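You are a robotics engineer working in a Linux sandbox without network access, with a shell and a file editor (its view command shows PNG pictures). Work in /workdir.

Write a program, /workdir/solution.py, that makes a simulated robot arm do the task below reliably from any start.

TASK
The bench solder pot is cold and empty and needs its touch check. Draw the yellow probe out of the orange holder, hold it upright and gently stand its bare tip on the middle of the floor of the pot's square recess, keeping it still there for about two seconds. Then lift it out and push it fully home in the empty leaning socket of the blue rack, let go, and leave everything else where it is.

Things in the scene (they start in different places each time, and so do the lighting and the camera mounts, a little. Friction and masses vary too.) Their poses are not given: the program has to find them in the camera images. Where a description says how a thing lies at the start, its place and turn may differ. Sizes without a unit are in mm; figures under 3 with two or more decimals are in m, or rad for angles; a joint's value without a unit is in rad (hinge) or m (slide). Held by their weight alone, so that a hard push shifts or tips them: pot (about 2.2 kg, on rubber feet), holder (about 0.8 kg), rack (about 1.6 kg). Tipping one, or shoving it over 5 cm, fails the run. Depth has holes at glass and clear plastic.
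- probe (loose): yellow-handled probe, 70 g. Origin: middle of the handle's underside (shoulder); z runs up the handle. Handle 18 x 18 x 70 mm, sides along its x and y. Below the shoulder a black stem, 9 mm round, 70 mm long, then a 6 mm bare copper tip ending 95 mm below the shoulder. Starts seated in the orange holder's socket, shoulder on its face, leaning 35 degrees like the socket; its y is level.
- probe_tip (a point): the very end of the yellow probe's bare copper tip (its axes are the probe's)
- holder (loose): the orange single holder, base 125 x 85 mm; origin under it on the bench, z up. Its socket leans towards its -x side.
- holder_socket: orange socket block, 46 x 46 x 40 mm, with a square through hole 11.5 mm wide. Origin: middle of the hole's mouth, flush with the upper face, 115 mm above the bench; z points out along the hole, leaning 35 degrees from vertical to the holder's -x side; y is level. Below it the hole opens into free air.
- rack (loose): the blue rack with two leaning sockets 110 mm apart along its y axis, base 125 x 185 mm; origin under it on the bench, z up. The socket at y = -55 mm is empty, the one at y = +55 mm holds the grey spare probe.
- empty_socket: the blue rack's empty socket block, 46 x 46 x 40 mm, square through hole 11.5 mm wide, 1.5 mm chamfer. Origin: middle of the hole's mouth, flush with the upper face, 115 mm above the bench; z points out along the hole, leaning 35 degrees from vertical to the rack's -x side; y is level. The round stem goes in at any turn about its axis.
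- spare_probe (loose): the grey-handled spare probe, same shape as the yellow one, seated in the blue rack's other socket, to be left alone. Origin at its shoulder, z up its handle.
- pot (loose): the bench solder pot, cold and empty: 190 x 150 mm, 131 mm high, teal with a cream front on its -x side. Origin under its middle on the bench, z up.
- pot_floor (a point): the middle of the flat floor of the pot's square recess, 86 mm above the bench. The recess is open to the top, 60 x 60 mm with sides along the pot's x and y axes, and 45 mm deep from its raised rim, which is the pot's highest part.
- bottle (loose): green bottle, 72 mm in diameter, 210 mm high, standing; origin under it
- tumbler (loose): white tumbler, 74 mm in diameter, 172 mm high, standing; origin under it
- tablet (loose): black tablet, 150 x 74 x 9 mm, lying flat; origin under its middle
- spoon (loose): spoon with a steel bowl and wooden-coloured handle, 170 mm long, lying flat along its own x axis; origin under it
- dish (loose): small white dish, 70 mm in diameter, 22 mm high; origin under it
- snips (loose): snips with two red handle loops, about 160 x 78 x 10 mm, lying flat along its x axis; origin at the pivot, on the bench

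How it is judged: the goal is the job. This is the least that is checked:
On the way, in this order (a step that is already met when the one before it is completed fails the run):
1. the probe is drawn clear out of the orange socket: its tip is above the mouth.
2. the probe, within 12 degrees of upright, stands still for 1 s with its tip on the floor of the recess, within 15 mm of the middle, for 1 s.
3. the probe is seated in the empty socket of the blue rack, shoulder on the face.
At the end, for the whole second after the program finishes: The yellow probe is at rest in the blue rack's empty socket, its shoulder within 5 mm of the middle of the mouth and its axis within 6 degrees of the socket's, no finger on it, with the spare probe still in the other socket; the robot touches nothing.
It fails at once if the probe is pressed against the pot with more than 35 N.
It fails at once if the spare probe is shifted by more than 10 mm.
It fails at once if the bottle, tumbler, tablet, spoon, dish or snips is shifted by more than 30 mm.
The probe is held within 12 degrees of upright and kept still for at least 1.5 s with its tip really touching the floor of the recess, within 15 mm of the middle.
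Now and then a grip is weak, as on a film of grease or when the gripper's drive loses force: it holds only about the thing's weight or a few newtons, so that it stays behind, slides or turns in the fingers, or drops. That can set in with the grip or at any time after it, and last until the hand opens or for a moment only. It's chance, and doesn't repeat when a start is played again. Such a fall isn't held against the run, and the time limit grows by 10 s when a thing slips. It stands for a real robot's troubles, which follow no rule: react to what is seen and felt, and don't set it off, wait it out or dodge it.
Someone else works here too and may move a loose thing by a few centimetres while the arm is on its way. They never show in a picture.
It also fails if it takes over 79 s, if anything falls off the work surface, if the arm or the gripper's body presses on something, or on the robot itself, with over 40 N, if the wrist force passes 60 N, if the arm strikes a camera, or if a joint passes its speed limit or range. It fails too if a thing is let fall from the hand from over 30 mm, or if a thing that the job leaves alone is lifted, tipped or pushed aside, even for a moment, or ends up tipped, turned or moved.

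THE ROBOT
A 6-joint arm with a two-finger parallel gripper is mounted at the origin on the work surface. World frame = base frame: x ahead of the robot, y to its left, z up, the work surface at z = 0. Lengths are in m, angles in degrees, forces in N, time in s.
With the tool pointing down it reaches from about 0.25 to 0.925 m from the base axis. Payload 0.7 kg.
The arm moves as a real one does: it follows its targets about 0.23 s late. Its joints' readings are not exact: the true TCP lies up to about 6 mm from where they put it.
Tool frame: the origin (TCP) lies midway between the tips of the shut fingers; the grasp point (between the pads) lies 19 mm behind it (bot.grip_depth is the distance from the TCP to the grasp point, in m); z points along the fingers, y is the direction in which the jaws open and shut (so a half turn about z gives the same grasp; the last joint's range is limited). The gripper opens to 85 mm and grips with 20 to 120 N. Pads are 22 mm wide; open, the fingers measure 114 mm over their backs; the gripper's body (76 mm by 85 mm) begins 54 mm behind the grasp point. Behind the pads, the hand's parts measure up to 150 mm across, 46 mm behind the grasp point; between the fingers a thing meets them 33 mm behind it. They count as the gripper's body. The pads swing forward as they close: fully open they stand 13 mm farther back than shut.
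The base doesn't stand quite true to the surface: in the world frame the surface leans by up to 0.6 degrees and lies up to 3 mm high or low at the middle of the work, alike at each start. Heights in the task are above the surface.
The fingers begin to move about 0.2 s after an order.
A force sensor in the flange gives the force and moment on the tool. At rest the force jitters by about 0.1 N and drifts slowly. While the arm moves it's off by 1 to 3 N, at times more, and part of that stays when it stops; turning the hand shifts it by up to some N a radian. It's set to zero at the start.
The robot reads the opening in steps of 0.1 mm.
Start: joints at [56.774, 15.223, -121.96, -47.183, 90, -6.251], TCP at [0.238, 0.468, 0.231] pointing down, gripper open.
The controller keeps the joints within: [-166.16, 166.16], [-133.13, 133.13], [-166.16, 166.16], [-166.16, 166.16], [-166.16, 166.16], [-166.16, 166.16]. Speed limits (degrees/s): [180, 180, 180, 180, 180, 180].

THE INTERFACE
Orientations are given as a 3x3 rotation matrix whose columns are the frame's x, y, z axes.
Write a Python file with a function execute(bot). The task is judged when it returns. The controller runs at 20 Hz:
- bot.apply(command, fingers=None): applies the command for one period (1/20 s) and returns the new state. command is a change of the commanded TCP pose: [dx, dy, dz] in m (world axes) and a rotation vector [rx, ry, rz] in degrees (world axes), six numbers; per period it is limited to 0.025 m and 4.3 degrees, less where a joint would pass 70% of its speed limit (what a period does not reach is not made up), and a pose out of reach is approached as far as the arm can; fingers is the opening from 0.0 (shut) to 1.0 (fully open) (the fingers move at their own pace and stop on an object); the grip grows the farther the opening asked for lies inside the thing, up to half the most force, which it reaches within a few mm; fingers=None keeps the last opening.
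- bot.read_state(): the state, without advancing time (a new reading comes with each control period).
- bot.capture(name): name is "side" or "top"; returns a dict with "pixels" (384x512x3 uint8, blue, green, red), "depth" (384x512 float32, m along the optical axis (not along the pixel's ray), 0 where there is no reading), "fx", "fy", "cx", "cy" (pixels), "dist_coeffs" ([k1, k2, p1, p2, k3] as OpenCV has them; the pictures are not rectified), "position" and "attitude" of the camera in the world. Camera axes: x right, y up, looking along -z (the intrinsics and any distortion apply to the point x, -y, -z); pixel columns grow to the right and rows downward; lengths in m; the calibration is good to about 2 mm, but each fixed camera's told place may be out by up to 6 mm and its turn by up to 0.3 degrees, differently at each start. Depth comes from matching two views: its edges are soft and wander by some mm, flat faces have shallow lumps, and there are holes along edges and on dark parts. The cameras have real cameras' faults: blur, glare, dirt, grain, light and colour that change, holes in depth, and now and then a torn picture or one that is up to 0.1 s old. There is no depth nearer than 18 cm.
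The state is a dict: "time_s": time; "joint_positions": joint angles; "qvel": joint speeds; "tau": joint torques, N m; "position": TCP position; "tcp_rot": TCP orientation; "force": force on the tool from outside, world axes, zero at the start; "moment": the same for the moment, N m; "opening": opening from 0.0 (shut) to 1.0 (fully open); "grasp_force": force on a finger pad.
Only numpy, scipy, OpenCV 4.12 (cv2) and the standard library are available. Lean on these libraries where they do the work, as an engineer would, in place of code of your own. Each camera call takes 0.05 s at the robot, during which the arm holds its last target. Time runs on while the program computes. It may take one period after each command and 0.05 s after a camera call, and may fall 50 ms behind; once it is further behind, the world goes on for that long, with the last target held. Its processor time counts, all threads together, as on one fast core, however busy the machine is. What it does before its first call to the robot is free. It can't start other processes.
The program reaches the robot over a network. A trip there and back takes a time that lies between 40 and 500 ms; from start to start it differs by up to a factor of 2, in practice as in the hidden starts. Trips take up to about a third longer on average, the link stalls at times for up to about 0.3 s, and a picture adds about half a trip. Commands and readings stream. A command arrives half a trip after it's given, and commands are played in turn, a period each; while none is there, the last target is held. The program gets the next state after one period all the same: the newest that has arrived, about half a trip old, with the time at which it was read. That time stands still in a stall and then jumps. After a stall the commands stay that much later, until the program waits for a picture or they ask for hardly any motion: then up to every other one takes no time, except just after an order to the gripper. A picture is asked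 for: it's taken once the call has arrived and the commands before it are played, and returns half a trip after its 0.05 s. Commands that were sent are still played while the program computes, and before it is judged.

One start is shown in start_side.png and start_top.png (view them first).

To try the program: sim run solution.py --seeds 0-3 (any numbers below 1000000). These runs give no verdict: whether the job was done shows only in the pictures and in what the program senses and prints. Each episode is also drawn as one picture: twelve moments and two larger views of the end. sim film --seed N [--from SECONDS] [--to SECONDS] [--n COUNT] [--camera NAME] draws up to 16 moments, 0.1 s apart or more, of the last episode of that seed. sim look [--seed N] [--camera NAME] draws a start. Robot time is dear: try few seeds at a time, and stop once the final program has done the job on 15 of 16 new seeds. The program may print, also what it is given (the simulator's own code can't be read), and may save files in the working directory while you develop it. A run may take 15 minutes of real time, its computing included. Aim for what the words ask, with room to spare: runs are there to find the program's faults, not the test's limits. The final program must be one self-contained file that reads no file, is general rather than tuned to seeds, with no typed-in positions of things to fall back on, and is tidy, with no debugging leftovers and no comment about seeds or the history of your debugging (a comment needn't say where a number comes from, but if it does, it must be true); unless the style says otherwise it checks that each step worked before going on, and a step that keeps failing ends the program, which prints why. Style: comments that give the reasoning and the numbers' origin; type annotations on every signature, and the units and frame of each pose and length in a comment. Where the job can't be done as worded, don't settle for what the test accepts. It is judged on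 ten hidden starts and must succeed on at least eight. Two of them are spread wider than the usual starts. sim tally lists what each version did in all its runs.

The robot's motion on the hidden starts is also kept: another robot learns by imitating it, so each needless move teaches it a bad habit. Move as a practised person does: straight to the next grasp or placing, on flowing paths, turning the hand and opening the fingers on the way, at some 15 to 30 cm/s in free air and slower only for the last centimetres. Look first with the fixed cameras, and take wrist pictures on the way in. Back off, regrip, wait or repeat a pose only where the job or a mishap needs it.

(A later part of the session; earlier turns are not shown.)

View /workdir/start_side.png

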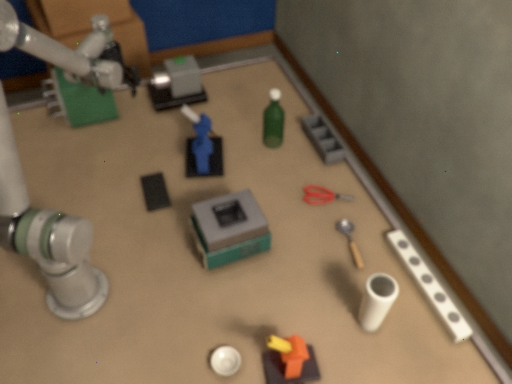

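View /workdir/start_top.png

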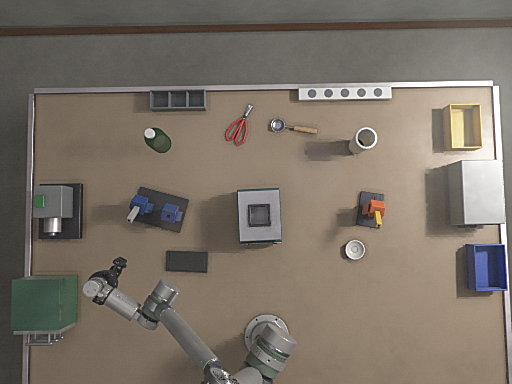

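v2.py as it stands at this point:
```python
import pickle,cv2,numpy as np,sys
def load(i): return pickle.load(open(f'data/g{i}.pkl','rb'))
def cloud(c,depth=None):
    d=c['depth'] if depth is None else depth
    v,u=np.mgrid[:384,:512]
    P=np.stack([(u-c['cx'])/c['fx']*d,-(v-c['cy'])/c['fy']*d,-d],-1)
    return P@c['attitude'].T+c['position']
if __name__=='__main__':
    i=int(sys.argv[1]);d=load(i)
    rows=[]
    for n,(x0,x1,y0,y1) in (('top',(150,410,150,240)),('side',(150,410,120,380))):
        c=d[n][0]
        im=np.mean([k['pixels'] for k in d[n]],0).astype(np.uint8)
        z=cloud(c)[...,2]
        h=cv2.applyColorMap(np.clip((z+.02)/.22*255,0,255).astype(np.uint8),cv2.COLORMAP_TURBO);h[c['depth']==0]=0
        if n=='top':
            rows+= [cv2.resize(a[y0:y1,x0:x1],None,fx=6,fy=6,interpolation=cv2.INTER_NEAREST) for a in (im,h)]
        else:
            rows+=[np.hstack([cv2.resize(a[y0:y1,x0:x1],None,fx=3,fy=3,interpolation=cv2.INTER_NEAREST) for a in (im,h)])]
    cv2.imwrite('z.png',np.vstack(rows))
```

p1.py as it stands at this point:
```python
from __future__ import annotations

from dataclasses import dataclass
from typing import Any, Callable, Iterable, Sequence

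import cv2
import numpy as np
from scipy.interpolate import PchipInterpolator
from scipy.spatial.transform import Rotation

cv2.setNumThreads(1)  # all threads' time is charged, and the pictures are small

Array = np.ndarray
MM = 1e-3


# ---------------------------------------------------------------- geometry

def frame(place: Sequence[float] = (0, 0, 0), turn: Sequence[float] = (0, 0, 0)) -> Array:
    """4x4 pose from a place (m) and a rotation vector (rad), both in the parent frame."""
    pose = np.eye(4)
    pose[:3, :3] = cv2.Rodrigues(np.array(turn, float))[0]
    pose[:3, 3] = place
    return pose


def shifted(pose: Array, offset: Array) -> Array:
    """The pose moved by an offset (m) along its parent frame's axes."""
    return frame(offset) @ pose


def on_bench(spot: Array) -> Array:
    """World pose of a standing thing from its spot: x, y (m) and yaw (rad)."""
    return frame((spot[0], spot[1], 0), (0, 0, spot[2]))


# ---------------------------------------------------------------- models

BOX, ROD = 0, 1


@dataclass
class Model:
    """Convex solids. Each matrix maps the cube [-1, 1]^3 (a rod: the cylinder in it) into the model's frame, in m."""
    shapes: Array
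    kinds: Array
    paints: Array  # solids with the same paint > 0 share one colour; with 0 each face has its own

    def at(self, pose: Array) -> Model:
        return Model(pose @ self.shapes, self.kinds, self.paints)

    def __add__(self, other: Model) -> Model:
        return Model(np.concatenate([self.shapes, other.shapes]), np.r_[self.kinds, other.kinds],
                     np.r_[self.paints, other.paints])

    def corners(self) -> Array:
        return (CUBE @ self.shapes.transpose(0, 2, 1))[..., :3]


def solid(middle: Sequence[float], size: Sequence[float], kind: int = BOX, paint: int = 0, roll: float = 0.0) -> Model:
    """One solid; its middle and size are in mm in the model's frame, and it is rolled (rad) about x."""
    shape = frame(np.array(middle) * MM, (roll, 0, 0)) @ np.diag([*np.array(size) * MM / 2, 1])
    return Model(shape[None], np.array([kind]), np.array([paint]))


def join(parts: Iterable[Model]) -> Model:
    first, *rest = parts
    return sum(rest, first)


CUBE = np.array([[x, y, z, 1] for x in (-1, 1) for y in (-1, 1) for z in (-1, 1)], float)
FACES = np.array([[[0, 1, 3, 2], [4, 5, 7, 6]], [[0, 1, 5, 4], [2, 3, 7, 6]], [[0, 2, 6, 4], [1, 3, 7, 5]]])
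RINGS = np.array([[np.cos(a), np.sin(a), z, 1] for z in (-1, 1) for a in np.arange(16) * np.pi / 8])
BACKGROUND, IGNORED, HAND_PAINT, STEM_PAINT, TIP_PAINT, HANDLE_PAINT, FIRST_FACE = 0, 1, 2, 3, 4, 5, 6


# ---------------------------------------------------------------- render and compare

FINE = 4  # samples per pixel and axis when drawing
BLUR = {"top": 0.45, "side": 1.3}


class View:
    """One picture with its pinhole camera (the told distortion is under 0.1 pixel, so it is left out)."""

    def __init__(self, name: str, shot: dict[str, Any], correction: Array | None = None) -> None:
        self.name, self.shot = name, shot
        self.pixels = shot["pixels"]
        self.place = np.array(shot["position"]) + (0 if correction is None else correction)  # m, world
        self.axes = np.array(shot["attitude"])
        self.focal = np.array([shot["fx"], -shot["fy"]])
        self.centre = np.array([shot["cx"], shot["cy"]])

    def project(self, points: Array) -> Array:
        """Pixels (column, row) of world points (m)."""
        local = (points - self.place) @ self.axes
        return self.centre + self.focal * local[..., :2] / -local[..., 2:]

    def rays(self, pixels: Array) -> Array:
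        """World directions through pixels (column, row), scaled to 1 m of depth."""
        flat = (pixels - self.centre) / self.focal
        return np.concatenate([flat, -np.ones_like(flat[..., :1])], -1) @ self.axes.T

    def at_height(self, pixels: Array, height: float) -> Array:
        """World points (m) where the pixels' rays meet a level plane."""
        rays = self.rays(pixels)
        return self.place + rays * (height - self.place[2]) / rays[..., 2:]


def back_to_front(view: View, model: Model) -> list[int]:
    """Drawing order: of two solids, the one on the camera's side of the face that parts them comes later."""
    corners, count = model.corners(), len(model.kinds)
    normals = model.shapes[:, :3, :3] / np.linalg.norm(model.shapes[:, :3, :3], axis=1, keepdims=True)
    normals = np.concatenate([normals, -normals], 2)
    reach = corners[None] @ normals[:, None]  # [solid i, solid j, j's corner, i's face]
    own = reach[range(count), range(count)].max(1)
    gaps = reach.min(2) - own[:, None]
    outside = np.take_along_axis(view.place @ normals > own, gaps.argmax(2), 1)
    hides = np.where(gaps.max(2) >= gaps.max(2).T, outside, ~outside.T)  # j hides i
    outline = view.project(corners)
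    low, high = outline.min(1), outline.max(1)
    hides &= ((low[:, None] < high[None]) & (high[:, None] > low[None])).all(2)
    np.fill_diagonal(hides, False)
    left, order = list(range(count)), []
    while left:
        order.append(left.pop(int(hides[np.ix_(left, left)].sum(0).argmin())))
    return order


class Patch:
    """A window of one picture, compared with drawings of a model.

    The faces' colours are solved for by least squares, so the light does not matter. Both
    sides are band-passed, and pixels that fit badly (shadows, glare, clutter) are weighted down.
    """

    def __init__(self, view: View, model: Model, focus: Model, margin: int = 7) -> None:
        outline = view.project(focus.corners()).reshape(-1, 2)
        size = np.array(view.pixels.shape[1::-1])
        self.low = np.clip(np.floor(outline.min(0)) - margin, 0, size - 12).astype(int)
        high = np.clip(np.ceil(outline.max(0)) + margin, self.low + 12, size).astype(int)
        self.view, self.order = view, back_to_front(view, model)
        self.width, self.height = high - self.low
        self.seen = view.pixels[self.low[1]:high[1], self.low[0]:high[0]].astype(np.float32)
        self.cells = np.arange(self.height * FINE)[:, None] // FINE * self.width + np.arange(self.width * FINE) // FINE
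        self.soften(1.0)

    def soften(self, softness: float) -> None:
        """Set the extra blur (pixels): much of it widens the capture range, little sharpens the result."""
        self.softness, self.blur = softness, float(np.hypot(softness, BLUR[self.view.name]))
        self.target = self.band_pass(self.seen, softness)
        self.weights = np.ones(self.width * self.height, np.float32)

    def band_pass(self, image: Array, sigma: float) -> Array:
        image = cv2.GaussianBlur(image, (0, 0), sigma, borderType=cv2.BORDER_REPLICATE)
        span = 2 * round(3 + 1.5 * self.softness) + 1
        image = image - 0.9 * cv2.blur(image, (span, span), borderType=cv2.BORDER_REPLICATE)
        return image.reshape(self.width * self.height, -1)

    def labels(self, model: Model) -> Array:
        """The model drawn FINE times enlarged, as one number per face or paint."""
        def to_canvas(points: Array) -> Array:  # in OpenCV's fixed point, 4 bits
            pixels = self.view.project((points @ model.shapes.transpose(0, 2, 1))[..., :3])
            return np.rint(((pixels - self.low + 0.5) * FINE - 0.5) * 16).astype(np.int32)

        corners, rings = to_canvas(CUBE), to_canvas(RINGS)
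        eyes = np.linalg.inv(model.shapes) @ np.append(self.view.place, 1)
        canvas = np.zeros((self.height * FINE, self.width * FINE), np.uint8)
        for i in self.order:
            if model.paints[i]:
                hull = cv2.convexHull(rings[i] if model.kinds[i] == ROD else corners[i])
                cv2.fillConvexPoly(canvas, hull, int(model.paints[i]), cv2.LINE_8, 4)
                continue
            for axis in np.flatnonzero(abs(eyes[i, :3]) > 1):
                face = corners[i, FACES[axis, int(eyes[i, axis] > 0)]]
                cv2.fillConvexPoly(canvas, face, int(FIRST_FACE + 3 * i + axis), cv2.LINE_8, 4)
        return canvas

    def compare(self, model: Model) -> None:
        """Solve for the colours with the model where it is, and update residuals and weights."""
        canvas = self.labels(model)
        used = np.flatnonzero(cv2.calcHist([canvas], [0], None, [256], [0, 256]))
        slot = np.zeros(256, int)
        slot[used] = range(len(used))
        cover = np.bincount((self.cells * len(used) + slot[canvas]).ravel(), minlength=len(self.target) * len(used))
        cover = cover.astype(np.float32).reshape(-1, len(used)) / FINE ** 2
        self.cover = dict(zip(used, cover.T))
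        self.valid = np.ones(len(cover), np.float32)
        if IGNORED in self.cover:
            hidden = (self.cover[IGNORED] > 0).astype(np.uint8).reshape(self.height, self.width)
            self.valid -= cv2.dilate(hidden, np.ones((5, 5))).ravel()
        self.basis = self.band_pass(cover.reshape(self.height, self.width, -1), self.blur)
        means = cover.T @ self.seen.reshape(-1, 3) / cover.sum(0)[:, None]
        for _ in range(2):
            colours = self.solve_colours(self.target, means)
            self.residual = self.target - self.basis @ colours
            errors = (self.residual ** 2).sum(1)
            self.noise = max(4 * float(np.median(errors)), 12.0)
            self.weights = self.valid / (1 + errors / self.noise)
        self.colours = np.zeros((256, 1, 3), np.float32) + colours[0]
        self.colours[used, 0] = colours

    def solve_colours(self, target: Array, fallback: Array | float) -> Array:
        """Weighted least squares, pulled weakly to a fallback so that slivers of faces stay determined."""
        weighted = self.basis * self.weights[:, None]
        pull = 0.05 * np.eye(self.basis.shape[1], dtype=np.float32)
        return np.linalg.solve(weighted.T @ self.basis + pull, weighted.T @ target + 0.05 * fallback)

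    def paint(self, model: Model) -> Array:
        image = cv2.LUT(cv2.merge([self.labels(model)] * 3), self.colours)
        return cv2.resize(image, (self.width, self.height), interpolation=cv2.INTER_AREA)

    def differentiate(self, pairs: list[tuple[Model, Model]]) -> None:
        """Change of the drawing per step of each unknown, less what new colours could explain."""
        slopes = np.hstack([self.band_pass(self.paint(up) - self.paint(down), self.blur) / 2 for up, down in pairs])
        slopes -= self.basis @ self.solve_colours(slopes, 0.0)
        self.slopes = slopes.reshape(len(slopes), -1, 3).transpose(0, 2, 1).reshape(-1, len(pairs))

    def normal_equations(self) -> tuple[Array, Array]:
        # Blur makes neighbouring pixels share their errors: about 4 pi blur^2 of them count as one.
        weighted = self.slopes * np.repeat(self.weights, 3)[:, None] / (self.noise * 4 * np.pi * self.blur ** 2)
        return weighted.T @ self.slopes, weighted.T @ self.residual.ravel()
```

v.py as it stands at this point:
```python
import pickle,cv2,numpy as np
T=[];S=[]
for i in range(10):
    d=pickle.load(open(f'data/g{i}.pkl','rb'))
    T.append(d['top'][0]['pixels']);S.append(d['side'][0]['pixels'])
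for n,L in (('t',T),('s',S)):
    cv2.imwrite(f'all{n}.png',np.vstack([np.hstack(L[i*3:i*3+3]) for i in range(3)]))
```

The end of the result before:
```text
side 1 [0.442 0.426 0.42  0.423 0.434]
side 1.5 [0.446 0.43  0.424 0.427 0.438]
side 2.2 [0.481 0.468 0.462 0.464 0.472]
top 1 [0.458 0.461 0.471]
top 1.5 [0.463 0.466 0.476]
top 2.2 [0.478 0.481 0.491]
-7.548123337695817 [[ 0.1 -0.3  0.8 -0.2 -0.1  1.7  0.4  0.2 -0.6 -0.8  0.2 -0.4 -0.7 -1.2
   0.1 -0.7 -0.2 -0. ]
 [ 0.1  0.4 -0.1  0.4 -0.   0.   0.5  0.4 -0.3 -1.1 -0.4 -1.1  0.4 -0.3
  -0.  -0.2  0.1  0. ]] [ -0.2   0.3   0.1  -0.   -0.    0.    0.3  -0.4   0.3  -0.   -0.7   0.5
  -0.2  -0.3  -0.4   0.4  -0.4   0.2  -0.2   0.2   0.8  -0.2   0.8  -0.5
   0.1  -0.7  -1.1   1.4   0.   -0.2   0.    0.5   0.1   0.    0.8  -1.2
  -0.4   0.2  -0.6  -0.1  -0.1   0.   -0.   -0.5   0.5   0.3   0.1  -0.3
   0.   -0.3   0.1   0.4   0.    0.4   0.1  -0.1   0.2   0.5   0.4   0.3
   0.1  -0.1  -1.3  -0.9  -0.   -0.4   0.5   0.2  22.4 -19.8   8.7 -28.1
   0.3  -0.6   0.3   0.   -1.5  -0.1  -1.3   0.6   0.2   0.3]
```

```bash
cd /workdir; cat > t.py <<'E'
from v2 import *
for i in range(10):
    d=load(i)
    for n in('top','side'):
        I=np.array([cv2.GaussianBlur(k['pixels'].astype(np.float32).mean(2),(0,0),1) for k in d[n]]);I/=I.mean((1,2),keepdims=True)/100;m=np.median(I,0)
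        gx=np.gradient(m,axis=1);gy=np.gradient(m,axis=0)
        sh=((I-m)*gx).reshape(4,12,-1).sum(2)/(gx*gx).reshape(12,-1).sum(1);sy=((I-m)*gy).reshape(4,12,-1).sum(2)/(gy*gy).reshape(12,-1).sum(1)
        print(i,n,abs(sh).max(1).round(2),abs(sy).max(1).round(2),abs(I-m).mean(2).max(1).round(1))
X,shots,log=pickle.load(open('data/f514.pkl','rb'))
for c,s in log:
    if 25.9<s['time_s']<28.6 or 32.4<s['time_s']<38.3 and int(s['time_s']*20)%2: print(s['time_s'],round(c[2,3]*1e3,1),round(s['position'][2]*1e3,1),round(s['opening'],3),round(s['grasp_force'],1),s['force'].round(1))
E
python3 t.py
```

```text
0 top [0. 0. 0. 0.] [0.   0.01 0.   0.  ] [0.1 0.1 0.1 0.1]
0 side [0.01 0.   0.01 0.01] [0.01 0.   0.01 0.01] [0.3 0.3 0.3 0.3]
1 top [0.03 0.05 0.06 0.01] [0.01 0.06 0.06 0.01] [0.4 0.5 0.6 0.4]
1 side [0.01 0.01 0.   0.01] [0.01 0.01 0.01 0.01] [0.4 0.4 0.4 0.4]
2 top [0.41 0.17 0.14 0.5 ] [2.59 0.99 0.95 2.77] [3.9 1.3 1.3 3.7]
2 side [0.03 0.03 0.03 0.02] [0.1  0.03 0.05 0.07] [3.4 2.7 2.  3.9]
3 top [0.05 0.08 0.03 0.11] [0.48 0.35 0.11 0.67] [5.8 2.9 1.9 3.3]
3 side [0.01 0.01 0.01 0.01] [0.02 0.   0.01 0.01] [0.3 0.3 0.3 0.4]
4 top [0.01 0.   0.   0.01] [0.   0.01 0.   0.  ] [0.2 0.2 0.2 0.1]
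4 side [0.06 0.11 0.05 0.13] [0.2  0.16 0.17 0.18] [3.9 3.3 3.3 3.9]
5 top [0.01 0.   0.01 0.  ] [0.01 0.   0.   0.01] [0.1 0.1 0.1 0.1]
5 side [0.03 0.04 0.01 0.02] [0.02 0.03 0.01 0.01] [0.4 0.6 0.4 0.4]
6 top [0.07 0.17 0.11 0.03] [0.03 0.13 0.19 0.03] [0.5 1.  1.  0.5]
6 side [0.02 0.05 0.27 0.1 ] [0.07 0.19 0.24 0.07] [2.1 4.5 4.6 2.3]
7 top [0.13 0.17 0.06 0.07] [0.54 0.93 0.2  0.34] [3.7 6.6 6.8 4.2]
7 side [0.16 0.2  0.22 0.15] [0.25 0.44 0.33 0.27] [ 7.3 12.4 11.6  7.5]
8 top [0.65 1.77 1.   2.58] [0.41 2.83 0.17 1.86] [ 6.9 13.2  7.  12.4]
8 side [0.01 0.01 0.   0.01] [0.01 0.01 0.01 0.01] [0.3 0.3 0.3 0.3]
9 top [0.01 0.05 0.03 0.01] [0.09 0.06 0.23 0.17] [2.5 1.8 1.8 2.4]
9 side [0.02 0.02 0.02 0.02] [0.07 0.07 0.07 0.06] [1.6 1.7 1.7 1.5]
25.9583 133.7 134.3 0.326 0.0 [ 0.9 -0.9  0.2]
26.0 133.7 134.2 0.311 0.0 [ 0.7 -0.9  0.2]
26.05 133.7 134.3 0.291 0.0 [ 0.8 -1.   0.1]
26.1 133.7 134.3 0.27 0.0 [ 0.9 -1.   0.4]
26.1583 133.7 134.3 0.248 0.0 [ 0.7 -0.7  0.3]
26.2 133.7 134.3 0.228 0.1 [ 0.9 -0.9  0.3]
26.2583 133.7 134.3 0.208 13.7 [ 0.2 -0.9  0.2]
26.3 133.7 134.3 0.202 58.3 [-1.3 -0.7  1.7]
26.3583 133.7 134.3 0.202 58.3 [-1.2 -0.5  1.5]
26.4 133.7 134.3 0.202 58.3 [-1.3 -0.8  1.7]
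26.45 133.7 134.3 0.202 58.3 [-1.2 -0.9  1.6]
26.5 133.7 134.3 0.202 58.3 [-1.  -0.7  1.7]
26.5583 133.7 134.3 0.202 58.3 [-1.4 -0.9  1.7]
26.6083 133.7 134.3 0.202 58.3 [-1.3 -0.7  1.7]
26.6583 133.7 134.3 0.202 58.3 [-1.3 -0.9  1.7]
26.7 133.7 134.3 0.202 58.3 [-1.2 -0.7  1.8]
26.7583 133.7 134.3 0.202 58.3 [-1.3 -0.8  1.6]
26.8083 133.7 134.3 0.202 58.3 [-1.4 -0.7  1.6]
26.8583 133.7 134.3 0.202 58.3 [-1.1 -0.9  1.4]
27.1417 133.7 134.3 0.202 58.3 [-1.1 -0.6  1.5]
27.1917 134.1 134.3 0.202 58.3 [-1.3 -0.6  1.4]
27.2417 135.1 134.3 0.202 58.3 [-1.1 -0.8  1.6]
27.3 136.7 134.3 0.202 58.3 [-1.4 -0.5  1.5]
27.3417 138.8 134.3 0.202 58.3 [-1.4 -0.7  1.6]
27.4 141.4 134.3 0.202 58.3 [-1.2 -0.6  1.6]
27.4417 144.5 134.3 0.202 58.3 [-1.4 -0.8  1.3]
27.4917 148.1 134.4 0.202 58.4 [ 1.5 -0.9 -0.9]
27.5417 151.9 135.4 0.202 58.4 [ 0.6 -0.6 -1.6]
27.5917 156.2 137.1 0.202 58.4 [ 0.3 -0.8 -2.6]
27.6417 160.6 139.6 0.202 58.4 [-0.4 -0.5 -2.4]
27.6917 165.4 142.7 0.202 58.5 [ 0.4 -0.6 -2.7]
27.7417 170.3 146.4 0.202 58.5 [ 0.  -1.  -2.5]
27.7917 175.3 150.3 0.202 58.5 [-0.6 -0.8 -2.9]
27.8417 180.4 154.4 0.202 58.5 [-0.6 -1.1 -3.2]
27.9 185.6 159.6 0.202 58.5 [ 0.3 -0.4 -2.2]
27.95 190.8 164.2 0.202 58.5 [ 0.5 -0.6 -2.1]
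27.9917 195.9 168.2 0.202 58.5 [ 0.5 -0.9 -1.8]
28.05 201.0 174.0 0.202 58.5 [-0.6 -0.6 -1.3]
28.0917 205.9 178.2 0.202 58.6 [ 0.2 -0.8 -1.8]
28.15 210.6 184.3 0.202 58.6 [ 0.2 -0.8 -1.8]
28.1917 215.1 188.6 0.202 58.6 [ 0.2 -0.3 -1.3]
28.2417 219.3 193.9 0.202 58.6 [ 1.5 -0.7 -1. ]
28.2917 223.2 199.2 0.202 58.6 [ 1.4 -0.8 -1. ]
28.3417 226.7 204.3 0.202 58.6 [ 1.7 -0.9 -0.5]
28.4 229.8 209.8 0.202 58.6 [ 1.9 -1.1 -0.8]
28.4417 232.4 213.6 0.202 58.6 [ 1.6 -1.2 -0.6]
28.4917 234.6 218.0 0.202 58.7 [ 1.  -0.4 -0.9]
28.55 236.1 222.5 0.202 58.7 [ 1.1 -0.7 -0.7]
28.5917 237.1 225.5 0.202 58.7 [ 1.  -0.7 -0.9]
32.45 284.6 285.2 0.202 58.7 [ 4.9 -1.7 -1.4]
32.55 283.0 285.2 0.202 58.7 [ 4.9 -1.8 -1.4]
32.65 278.4 285.1 0.202 58.7 [ 4.7 -1.8 -1.3]
32.7583 271.7 284.5 0.202 58.7 [ 4.5 -2.  -1.7]
32.85 263.5 283.3 0.202 58.7 [ 5.4 -1.9 -1.4]
32.95 254.6 277.6 0.202 58.7 [ 5.  -1.6 -1.4]
33.05 245.8 269.7 0.202 58.7 [ 5.  -1.9 -1.5]
33.1583 237.6 260.7 0.202 58.7 [ 5.6 -1.8 -1.6]
33.25 230.9 252.9 0.202 58.7 [ 5.3 -1.4 -0.9]
33.35 226.3 244.6 0.202 58.7 [ 4.4 -1.8 -1.7]
33.45 224.6 237.1 0.202 58.7 [ 4.7 -2.3 -1.5]
33.55 224.6 231.2 0.202 58.7 [ 4.5 -2.3 -1.5]
33.65 224.6 227.7 0.202 58.7 [ 5.  -2.4 -1.6]
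33.75 224.6 226.2 0.202 58.7 [ 5.  -2.2 -1.3]
33.85 224.6 225.7 0.202 58.7 [ 5.4 -1.9 -1.3]
34.15 224.1 225.3 0.202 58.7 [ 5.4 -1.8 -1. ]
34.25 223.6 225.2 0.202 58.7 [ 5.6 -1.7 -0.8]
34.3583 223.1 225.0 0.202 58.7 [ 5.2 -1.9 -1.1]
34.45 222.6 224.7 0.202 58.7 [ 5.3 -1.9 -1.2]
34.55 222.1 224.2 0.202 58.7 [ 5.2 -1.7 -1.1]
34.65 221.6 223.7 0.202 58.7 [ 5.2 -1.9 -1.2]
34.75 221.1 223.2 0.202 58.7 [ 4.9 -1.8 -1.3]
34.85 220.6 222.7 0.202 58.7 [ 5.2 -1.9 -1.1]
34.95 220.1 222.2 0.202 58.7 [ 5.  -1.8 -1.3]
35.05 219.6 221.8 0.202 58.7 [ 4.8 -1.8 -1.1]
35.15 219.1 221.2 0.202 58.7 [ 4.9 -1.7 -1.2]
35.25 218.6 220.8 0.202 58.7 [ 5.2 -1.8 -1.5]
35.35 218.1 220.3 0.202 58.7 [ 5.  -1.8 -1.3]
35.45 217.6 219.8 0.202 58.7 [ 5.1 -1.7 -1.1]
35.55 217.1 219.3 0.202 58.7 [ 5.  -2.  -1.3]
35.6583 216.6 218.7 0.202 58.7 [ 5.  -1.8 -1.3]
35.75 216.1 218.2 0.202 58.7 [ 4.9 -1.6 -1.4]
35.85 215.6 217.7 0.202 58.7 [ 5.2 -1.8 -1.3]
35.95 215.1 217.3 0.202 58.7 [ 4.9 -1.9 -1.4]
36.05 214.6 216.8 0.202 58.7 [ 4.9 -1.7 -1.4]
36.15 214.1 216.3 0.202 58.7 [ 5.2 -1.5 -1.4]
36.25 213.6 215.8 0.202 58.7 [ 5.4 -1.7 -1.3]
36.35 213.1 215.3 0.202 58.7 [ 5.2 -1.7 -1.4]
36.45 212.6 214.7 0.202 58.7 [ 5.2 -1.6 -1.1]
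36.55 212.1 214.3 0.202 58.7 [ 5.1 -2.  -1.5]
36.65 211.6 213.8 0.202 58.7 [ 5.2 -1.8 -1.6]
36.7583 211.1 213.2 0.202 58.7 [ 5.  -1.9 -1.3]
36.8583 210.6 212.7 0.202 58.7 [ 5.  -2.1 -1.6]
36.95 210.1 212.3 0.202 58.7 [ 4.8 -2.1 -1.4]
37.05 209.6 211.8 0.202 58.7 [ 4.8 -2.3 -1.3]
37.15 209.1 211.3 0.202 58.7 [ 4.9 -2.  -1.8]
37.1917 208.9 211.0 0.202 58.7 [ 4.9 -1.9 -1.5]
37.1917 208.6 211.0 0.202 58.7 [ 4.9 -1.9 -1.5]
37.1917 208.4 211.0 0.202 58.7 [ 4.9 -1.9 -1.5]
37.1917 208.1 211.0 0.202 58.7 [ 4.9 -1.9 -1.5]
37.1917 207.9 211.0 0.202 58.7 [ 4.9 -1.9 -1.5]
37.45 207.6 210.1 0.202 58.7 [ 4.1 -1.8  0.7]
37.5583 207.4 210.0 0.202 58.8 [ 4.  -2.2  1.7]
37.65 207.4 209.9 0.202 59.0 [ 3.5 -1.7  3.2]
37.75 207.4 209.8 0.202 59.3 [ 3.2 -1.9  5.5]
37.8583 207.4 209.7 0.202 59.6 [ 2.6 -1.3  7.4]
37.95 207.4 209.6 0.202 59.7 [ 2.1 -1.4  8.4]
38.0583 207.4 209.6 0.202 59.7 [ 2.  -1.   8.8]
38.15 207.4 209.6 0.202 59.8 [ 1.9 -1.3  8.8]
38.25 207.4 209.6 0.202 59.8 [ 2. -1.  9.]
```

```bash
cd /workdir; cat > t.py <<'E'
from v2 import *
rows=[]
for i,n in((8,'top'),(2,'top'),(7,'side')):
    d=load(i);I=[k['pixels'].astype(np.float32) for k in d[n]]
    rows.append(np.hstack([I[1],128+4*(I[1]-I[0]),128+4*(I[3]-I[2])]))
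cv2.imwrite('z.png',np.vstack(rows).clip(0,255).astype(np.uint8))
E
python3 t.py
```

View /workdir/z.png

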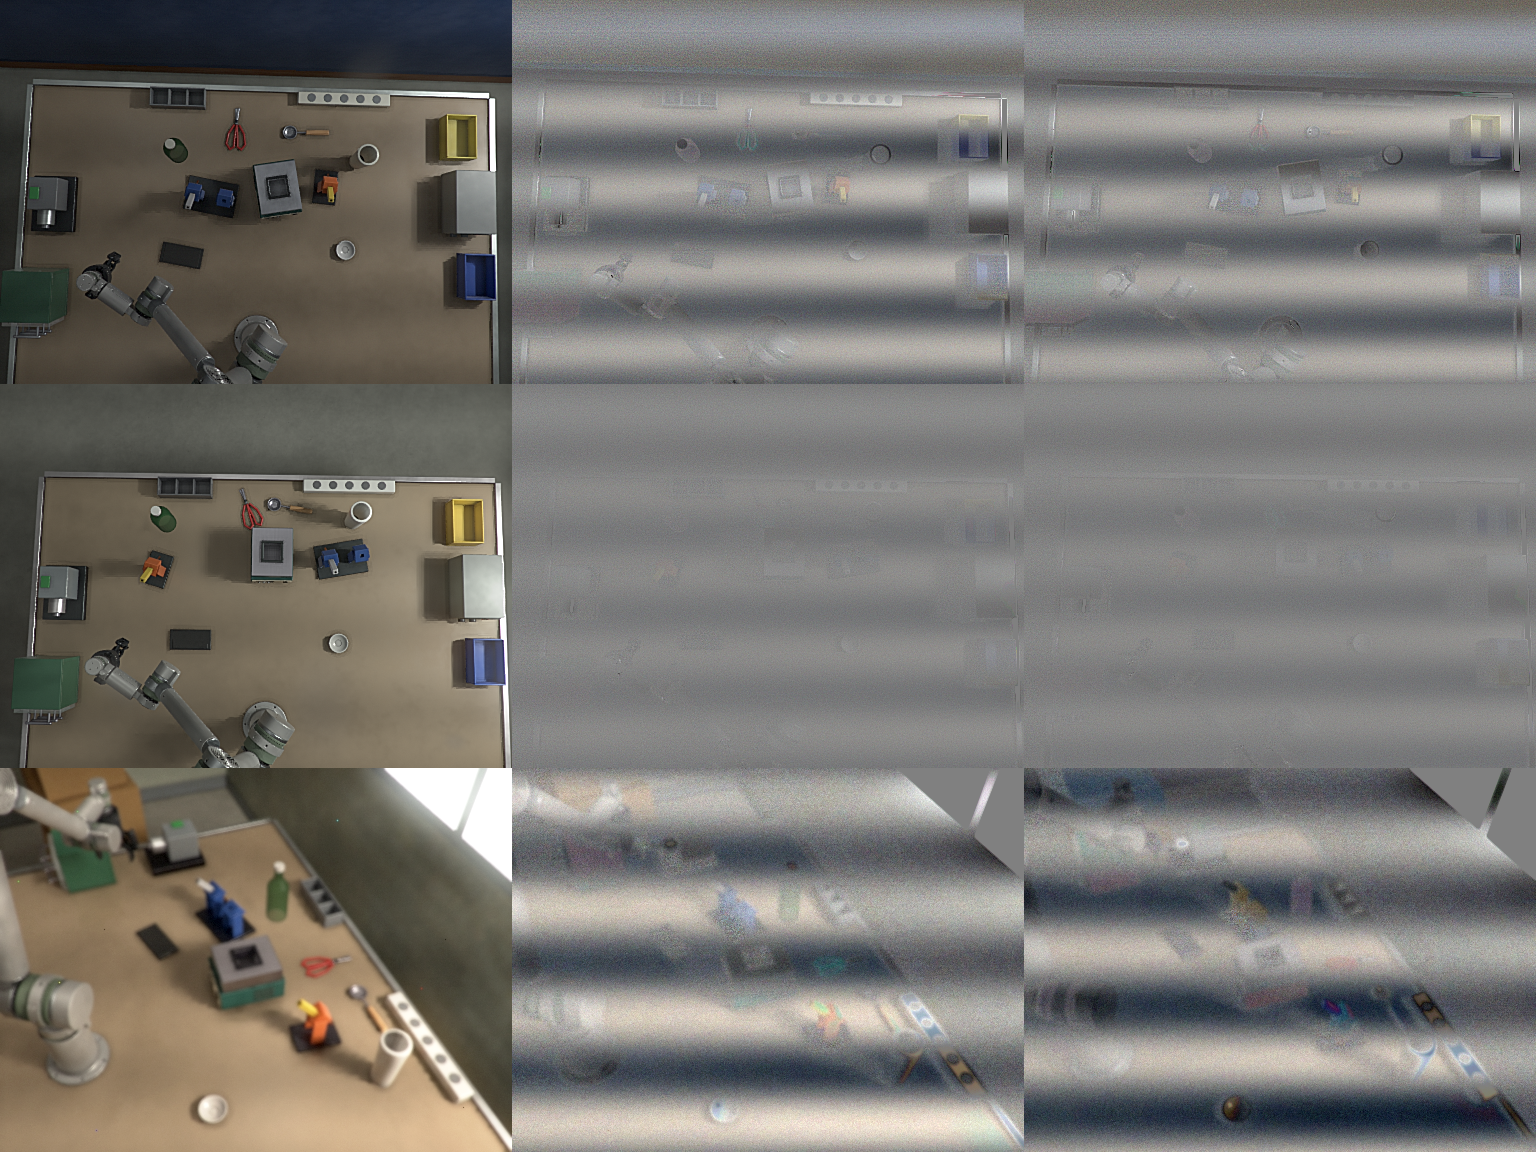

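```bash
cd /workdir; cat > solution.py <<'E'
"""Touch check of a solder pot: probe out of the holder, onto the pot's floor, home into the rack.

The cameras' told places and the arm's readings are each out by more than the socket's play, so
nothing is aimed by them alone. Before each contact the hand pauses a few centimetres away, and
box models of the station, the hand and the probe are fitted to the same two pictures; the errors
cancel in their relative pose. The last millimetres are then felt with the force sensor.

Poses are 4x4 matrices in metres. "World" is the robot's base frame as the top camera sees it;
the arm's own readings differ from it by a measured offset. Angles are in radians.
"""
from __future__ import annotations

from collections import deque
from dataclasses import dataclass
from typing import Any, Callable, Iterable, Sequence

import cv2
import numpy as np
from scipy.ndimage import convolve1d, map_coordinates
from scipy.spatial.transform import Rotation, Slerp

cv2.setNumThreads(1)  # all threads' time is charged, and the pictures are small

Array = np.ndarray
MM = 1e-3
DEG = np.pi / 180


class Mishap(Exception):
    """A step did not work; the job picks up again from what is seen and felt."""


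# ------------------------------------------------------------------ poses

def frame(place: Sequence[float] = (0, 0, 0), turn: Sequence[float] = (0, 0, 0)) -> Array:
    """Pose from a place (m) and a rotation vector (rad), both in the parent frame."""
    pose = np.eye(4)
    pose[:3, :3] = cv2.Rodrigues(np.array(turn, float))[0]
    pose[:3, 3] = place
    return pose


def shifted(pose: Array, offset: Sequence[float]) -> Array:
    """The pose moved by an offset (m) along its parent frame's axes."""
    return frame(offset) @ pose


def along(pose: Array, distance: float) -> Array:
    """The pose moved by a distance (m) along its own z axis."""
    return pose @ frame((0, 0, distance))


def leaning(place: Sequence[float], yaw: float, lean: float) -> Array:
    """World pose at a place (m), turned by yaw, whose z leans from upright towards its own -x."""
    return frame(place, (0, 0, yaw)) @ frame(turn=(0, -lean, 0))


def angle_between(first: Array, second: Array) -> float:
    """Angle (rad) between two unit vectors."""
    return float(np.arccos(np.clip(first @ second, -1, 1)))


def grid(*axes: Sequence[float]) -> Array:
    """All combinations of the values, one per row."""
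    return np.stack(np.meshgrid(*axes, indexing="ij"), -1).reshape(-1, len(axes))


# ------------------------------------------------------------------ arm geometry

# Link lengths (m), fitted to logged joint angles and TCP poses.
SHOULDER_HEIGHT, UPPER_ARM, FOREARM, WRIST_OFFSET, WRIST_LINK, TOOL_LENGTH = 0.2548, 0.4607, 0.3438, 0.0572, 0.1672, 0.2158
JOINT_RANGE = np.array([164, 131, 160, 164, 164, 164]) * DEG  # the controller's limits less a margin


def joints_for(tool: Array) -> Array:
    """Joint angles (rad) for a TCP pose in the base frame, in the start's branch; NaN if out of range."""
    wrist = tool[:3, 3] - TOOL_LENGTH * tool[:3, 2]
    with np.errstate(invalid="ignore"):
        base = np.arctan2(wrist[1], wrist[0]) - np.arcsin(WRIST_OFFSET / np.hypot(*wrist[:2]))
        unturn = np.array([[np.cos(base), np.sin(base), 0], [-np.sin(base), np.cos(base), 0], [0, 0, 1]])
        wrist, axes = unturn @ wrist, unturn @ tool[:3, :3]
        pitch = np.arctan2(-axes[2, 2], axes[0, 2])
        out, up = wrist[0] - WRIST_LINK * np.sin(pitch), wrist[2] - WRIST_LINK * np.cos(pitch) - SHOULDER_HEIGHT
        bend = np.arccos((out ** 2 + up ** 2 - UPPER_ARM ** 2 - FOREARM ** 2) / (2 * UPPER_ARM * FOREARM))
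        shoulder = np.arctan2(out, up) - np.arctan2(FOREARM * np.sin(bend), UPPER_ARM + FOREARM * np.cos(bend))
        link = np.array([np.sin(pitch), 0, np.cos(pitch)])
        spin = np.arctan2(-link @ axes[:, 1], link @ axes[:, 0])
        joints = np.array([base, shoulder, -bend, pitch - shoulder - bend, np.arccos(-axes[1, 2]), spin])
    # Within 20 degrees of a straight wrist, joints 4 and 6 would have to race.
    usable = np.all(abs(joints) < JOINT_RANGE) and abs(joints[4] - np.pi / 2) < 70 * DEG
    return joints if usable else np.full(6, np.nan)


def wrist_for(joints: Array) -> Array:
    """Base-frame pose (m) of the wrist link's outer end; the link lies along its -z."""
    return (frame((0, 0, SHOULDER_HEIGHT), (0, 0, joints[0])) @ frame(turn=(0, joints[1], 0))
            @ frame((0, 0, UPPER_ARM), (0, -joints[2], 0)) @ frame((0, 0, FOREARM), (0, joints[3], 0))
            @ frame((0, WRIST_OFFSET, WRIST_LINK)))


def attitude_for(joints: Array) -> Array:
    """The tool's 3x3 orientation in the base frame for joint angles (rad)."""
    flange = wrist_for(joints) @ frame(turn=(0, 0, joints[4])) @ frame(turn=(0, -joints[5], 0))
    return flange[:3, :3] @ np.array([[0, -1, 0], [0, 0, -1], [1, 0, 0]])


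# ------------------------------------------------------------------ models

BOX, PLAIN_BOX, ROD = range(3)  # a box has a colour per face; the others one colour per material
BENCH, IGNORED, HAND, STEM, COPPER, YELLOW, GREY, ORANGE, BLUE, PLATE, TEAL, LID, RIM, FIRST_FACE = range(14)
# Rough colours (blue, green, red) of the materials, for the coarse search only.
PALETTE = np.array([(115, 135, 150), (115, 135, 150), (42, 40, 40), (25, 25, 25), (45, 80, 150), (60, 180, 195),
                    (185, 185, 185), (50, 100, 200), (160, 90, 55), (60, 58, 55), (85, 100, 45), (140, 135, 135),
                    (65, 62, 62)], np.float32)
CUBE = np.array([[x, y, z, 1] for x in (-1, 1) for y in (-1, 1) for z in (-1, 1)], float)
FACES = np.array([[[0, 1, 3, 2], [4, 5, 7, 6]], [[0, 1, 5, 4], [2, 3, 7, 6]], [[0, 2, 6, 4], [1, 3, 7, 5]]])
RINGS = np.array([[np.cos(a), np.sin(a), z, 1] for z in (-1, 1) for a in np.arange(16) * np.pi / 8])


@dataclass
class Model:
    """Convex solids. Each matrix maps the cube [-1, 1]^3 (a rod: the cylinder in it) into the model's frame, in m."""
    shapes: Array
    kinds: Array
    materials: Array

    def __add__(self, other: Model) -> Model:
        return Model(np.concatenate([self.shapes, other.shapes]), np.concatenate([self.kinds, other.kinds]),
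                     np.concatenate([self.materials, other.materials]))

    def at(self, pose: Array) -> Model:
        return Model(pose @ self.shapes, self.kinds, self.materials)

    def ignored(self) -> Model:
        """The same solids as a mask: the pixels that they cover are left out of a fit."""
        return Model(self.shapes, np.maximum(self.kinds, PLAIN_BOX), np.full_like(self.materials, IGNORED))

    def points(self, local: Array = CUBE) -> Array:
        """Points of the unit cube, by default its corners, in each solid: (solids, points, 3) in m."""
        return (local @ self.shapes.transpose(0, 2, 1))[..., :3]

    def touches(self, other: Model) -> bool:
        """Whether any of 27 points spread through each solid lies in one of the other model's."""
        points = self.points(grid(*[(-1, 0, 1)] * 3, (1,))).reshape(-1, 3)
        inside = np.c_[points, np.ones(len(points))] @ np.linalg.inv(other.shapes).transpose(0, 2, 1)
        return bool((abs(inside[..., :3]) < 1).all(2).any())


def solid(middle: Sequence[float], size: Sequence[float], material: int, kind: int = BOX, roll: float = 0.0) -> Model:
    """One solid; its middle and size are in mm in the model's frame, and it is rolled (rad) about x."""
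    shape = frame(np.array(middle) * MM, (roll, 0, 0)) @ np.diag([*np.array(size) * MM / 2, 1])
    return Model(shape[None], np.array([kind]), np.array([material]))


def join(parts: Iterable[Model]) -> Model:
    first, *rest = parts
    return sum(rest, first)


# Sizes that the task gives are used as given; the others were fitted to pictures.
PROBE_LENGTH = 95 * MM  # shoulder to tip
FLOOR_HEIGHT = 86 * MM  # the pot's floor above the bench
SOCKET_LEAN = 35 * DEG
HOLDER_MOUTH = leaning((-12 * MM, 0, 115 * MM), 0, SOCKET_LEAN)  # in the holder's frame
EMPTY_MOUTH = shifted(HOLDER_MOUTH, (0, -55 * MM, 0))  # in the rack's frame
SPARE_MOUTH = shifted(HOLDER_MOUTH, (0, 55 * MM, 0))
# In a mouth's frame: the 9 mm stem has play in the 11.5 mm hole, so a seated probe sags.
SEATED = frame((-1 * MM, 0, 0.5 * MM), (0, -3.3 * DEG, 0))


def handle_model(material: int) -> Model:
    """A handle and the black dot on its end, in the probe's frame."""
    return solid((0, 0, 35), (18, 18, 70), material) + solid((0, 0, 70.2), (6, 6, 0.4), STEM)


def socket_model(mouth: Array, material: int, handle: int | None) -> Model:
    """A socket block on its two posts, empty or with a probe, in the frame of the holder or rack."""
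    posts = join(solid((-3.7, mouth[1, 3] / MM + side, 59), (36, 6, 94), material) for side in (-26, 26))
    block = posts + solid((0, 0, -20), (46, 46, 40), material).at(mouth)
    if handle is None:
        return block + solid((0, 0, 0.1), (11.5, 11.5, 0.2), STEM).at(mouth)
    below = solid((0, 0, -56), (8, 8, 28), STEM) + solid((0, 0, -82.5), (5, 5, 25), COPPER)
    return block + (handle_model(handle) + below).at(mouth @ SEATED)


PROBE = (handle_model(YELLOW) + solid((0, 0, -35), (9, 9, 70), STEM, ROD)
         + solid((0, 0, -82.5), (6, 6, 25), COPPER, ROD))
HOLDER = solid((0, 0, 6), (125, 85, 12), PLATE) + socket_model(HOLDER_MOUTH, ORANGE, YELLOW)
RACK = (solid((0, 0, 6), (125, 185, 12), PLATE) + socket_model(EMPTY_MOUTH, BLUE, None)
        + socket_model(SPARE_MOUTH, BLUE, GREY))
POT = (solid((0, 0, 45), (190, 150, 78), TEAL) + solid((0, 0, 103.5), (170, 142, 39), LID)
       + solid((0, 0, 127), (76, 76, 8), RIM) + solid((0, 0, 131.1), (60, 60, 0.2), RIM))


def hand_model(opening: float) -> Model:
    """The gripper in the tool frame at an opening from 0 to 1; its linkage was fitted to pictures."""
    def link(start: Sequence[float], end: Sequence[float], thickness: float, width: float) -> Model:
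        span = np.subtract(end, start)  # ends are (y, z) in mm
        return solid((0, *np.add(start, span / 2)), (width, np.hypot(*span) + 0.6 * thickness, thickness),
                     HAND, PLAIN_BOX, np.arctan2(span[1], span[0]))

    gap = 42.5 * opening  # mm from the middle to a pad
    tip = np.sqrt(57.5 ** 2 - (gap - 5.7) ** 2) - 64.7  # the pads swing on a circle
    inner, outer = (gap + 8.3, tip - 37.5), (gap + 25.7, tip - 44.2)
    knuckle = (55.4 + 0.23 * gap, -88.1 - 0.5 * gap)
    finger = join([solid((0, gap + 2.8, tip - 17), (22, 5.5, 34), HAND, PLAIN_BOX),
                   solid((0, gap + 8.9, tip - 21.2), (15, 6.8, 41.5), HAND, PLAIN_BOX),
                   link((8.3, -104), inner, 10, 25.4), link(inner, outer, 10, 13.4),
                   link(outer, knuckle, 10.7, 24.3), link(knuckle, (30.2, -107), 11.4, 8.4)])
    return join([finger, finger.at(frame(turn=(0, 0, np.pi))), solid((0, 0, -104), (28, 67, 47), HAND, PLAIN_BOX),
                 solid((0, 0, -147), (73, 73, 38), HAND, ROD), solid((0, 0, -208), (68, 68, 84), IGNORED, ROD)])


FINGERS_EXTENT = solid((0, 0, -62), (30, 135, 115), HAND)  # tool frame: the part of the hand worth fitting
WRIST = solid((0, 0, -95), (76, 76, 190), IGNORED, ROD)  # in wrist_for's frame


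# ------------------------------------------------------------------ render and compare

FINE = 4  # samples per pixel and axis when drawing
BLUR = {"top": 0.25, "side": 1.6}  # pixels, each lens's Gaussian blur, fitted to pictures


class View:
    """One picture with its pinhole camera (the told distortion is under 0.1 pixel, so it is left out)."""

    def __init__(self, name: str, shot: dict[str, Any], error: Sequence[float] = (0, 0, 0)) -> None:
        """error (m, world) is how far from their true places this camera, as told, shows things."""
        self.name, self.shot, self.pixels = name, shot, shot["pixels"]
        self.place, self.axes = np.subtract(shot["position"], error), np.array(shot["attitude"])
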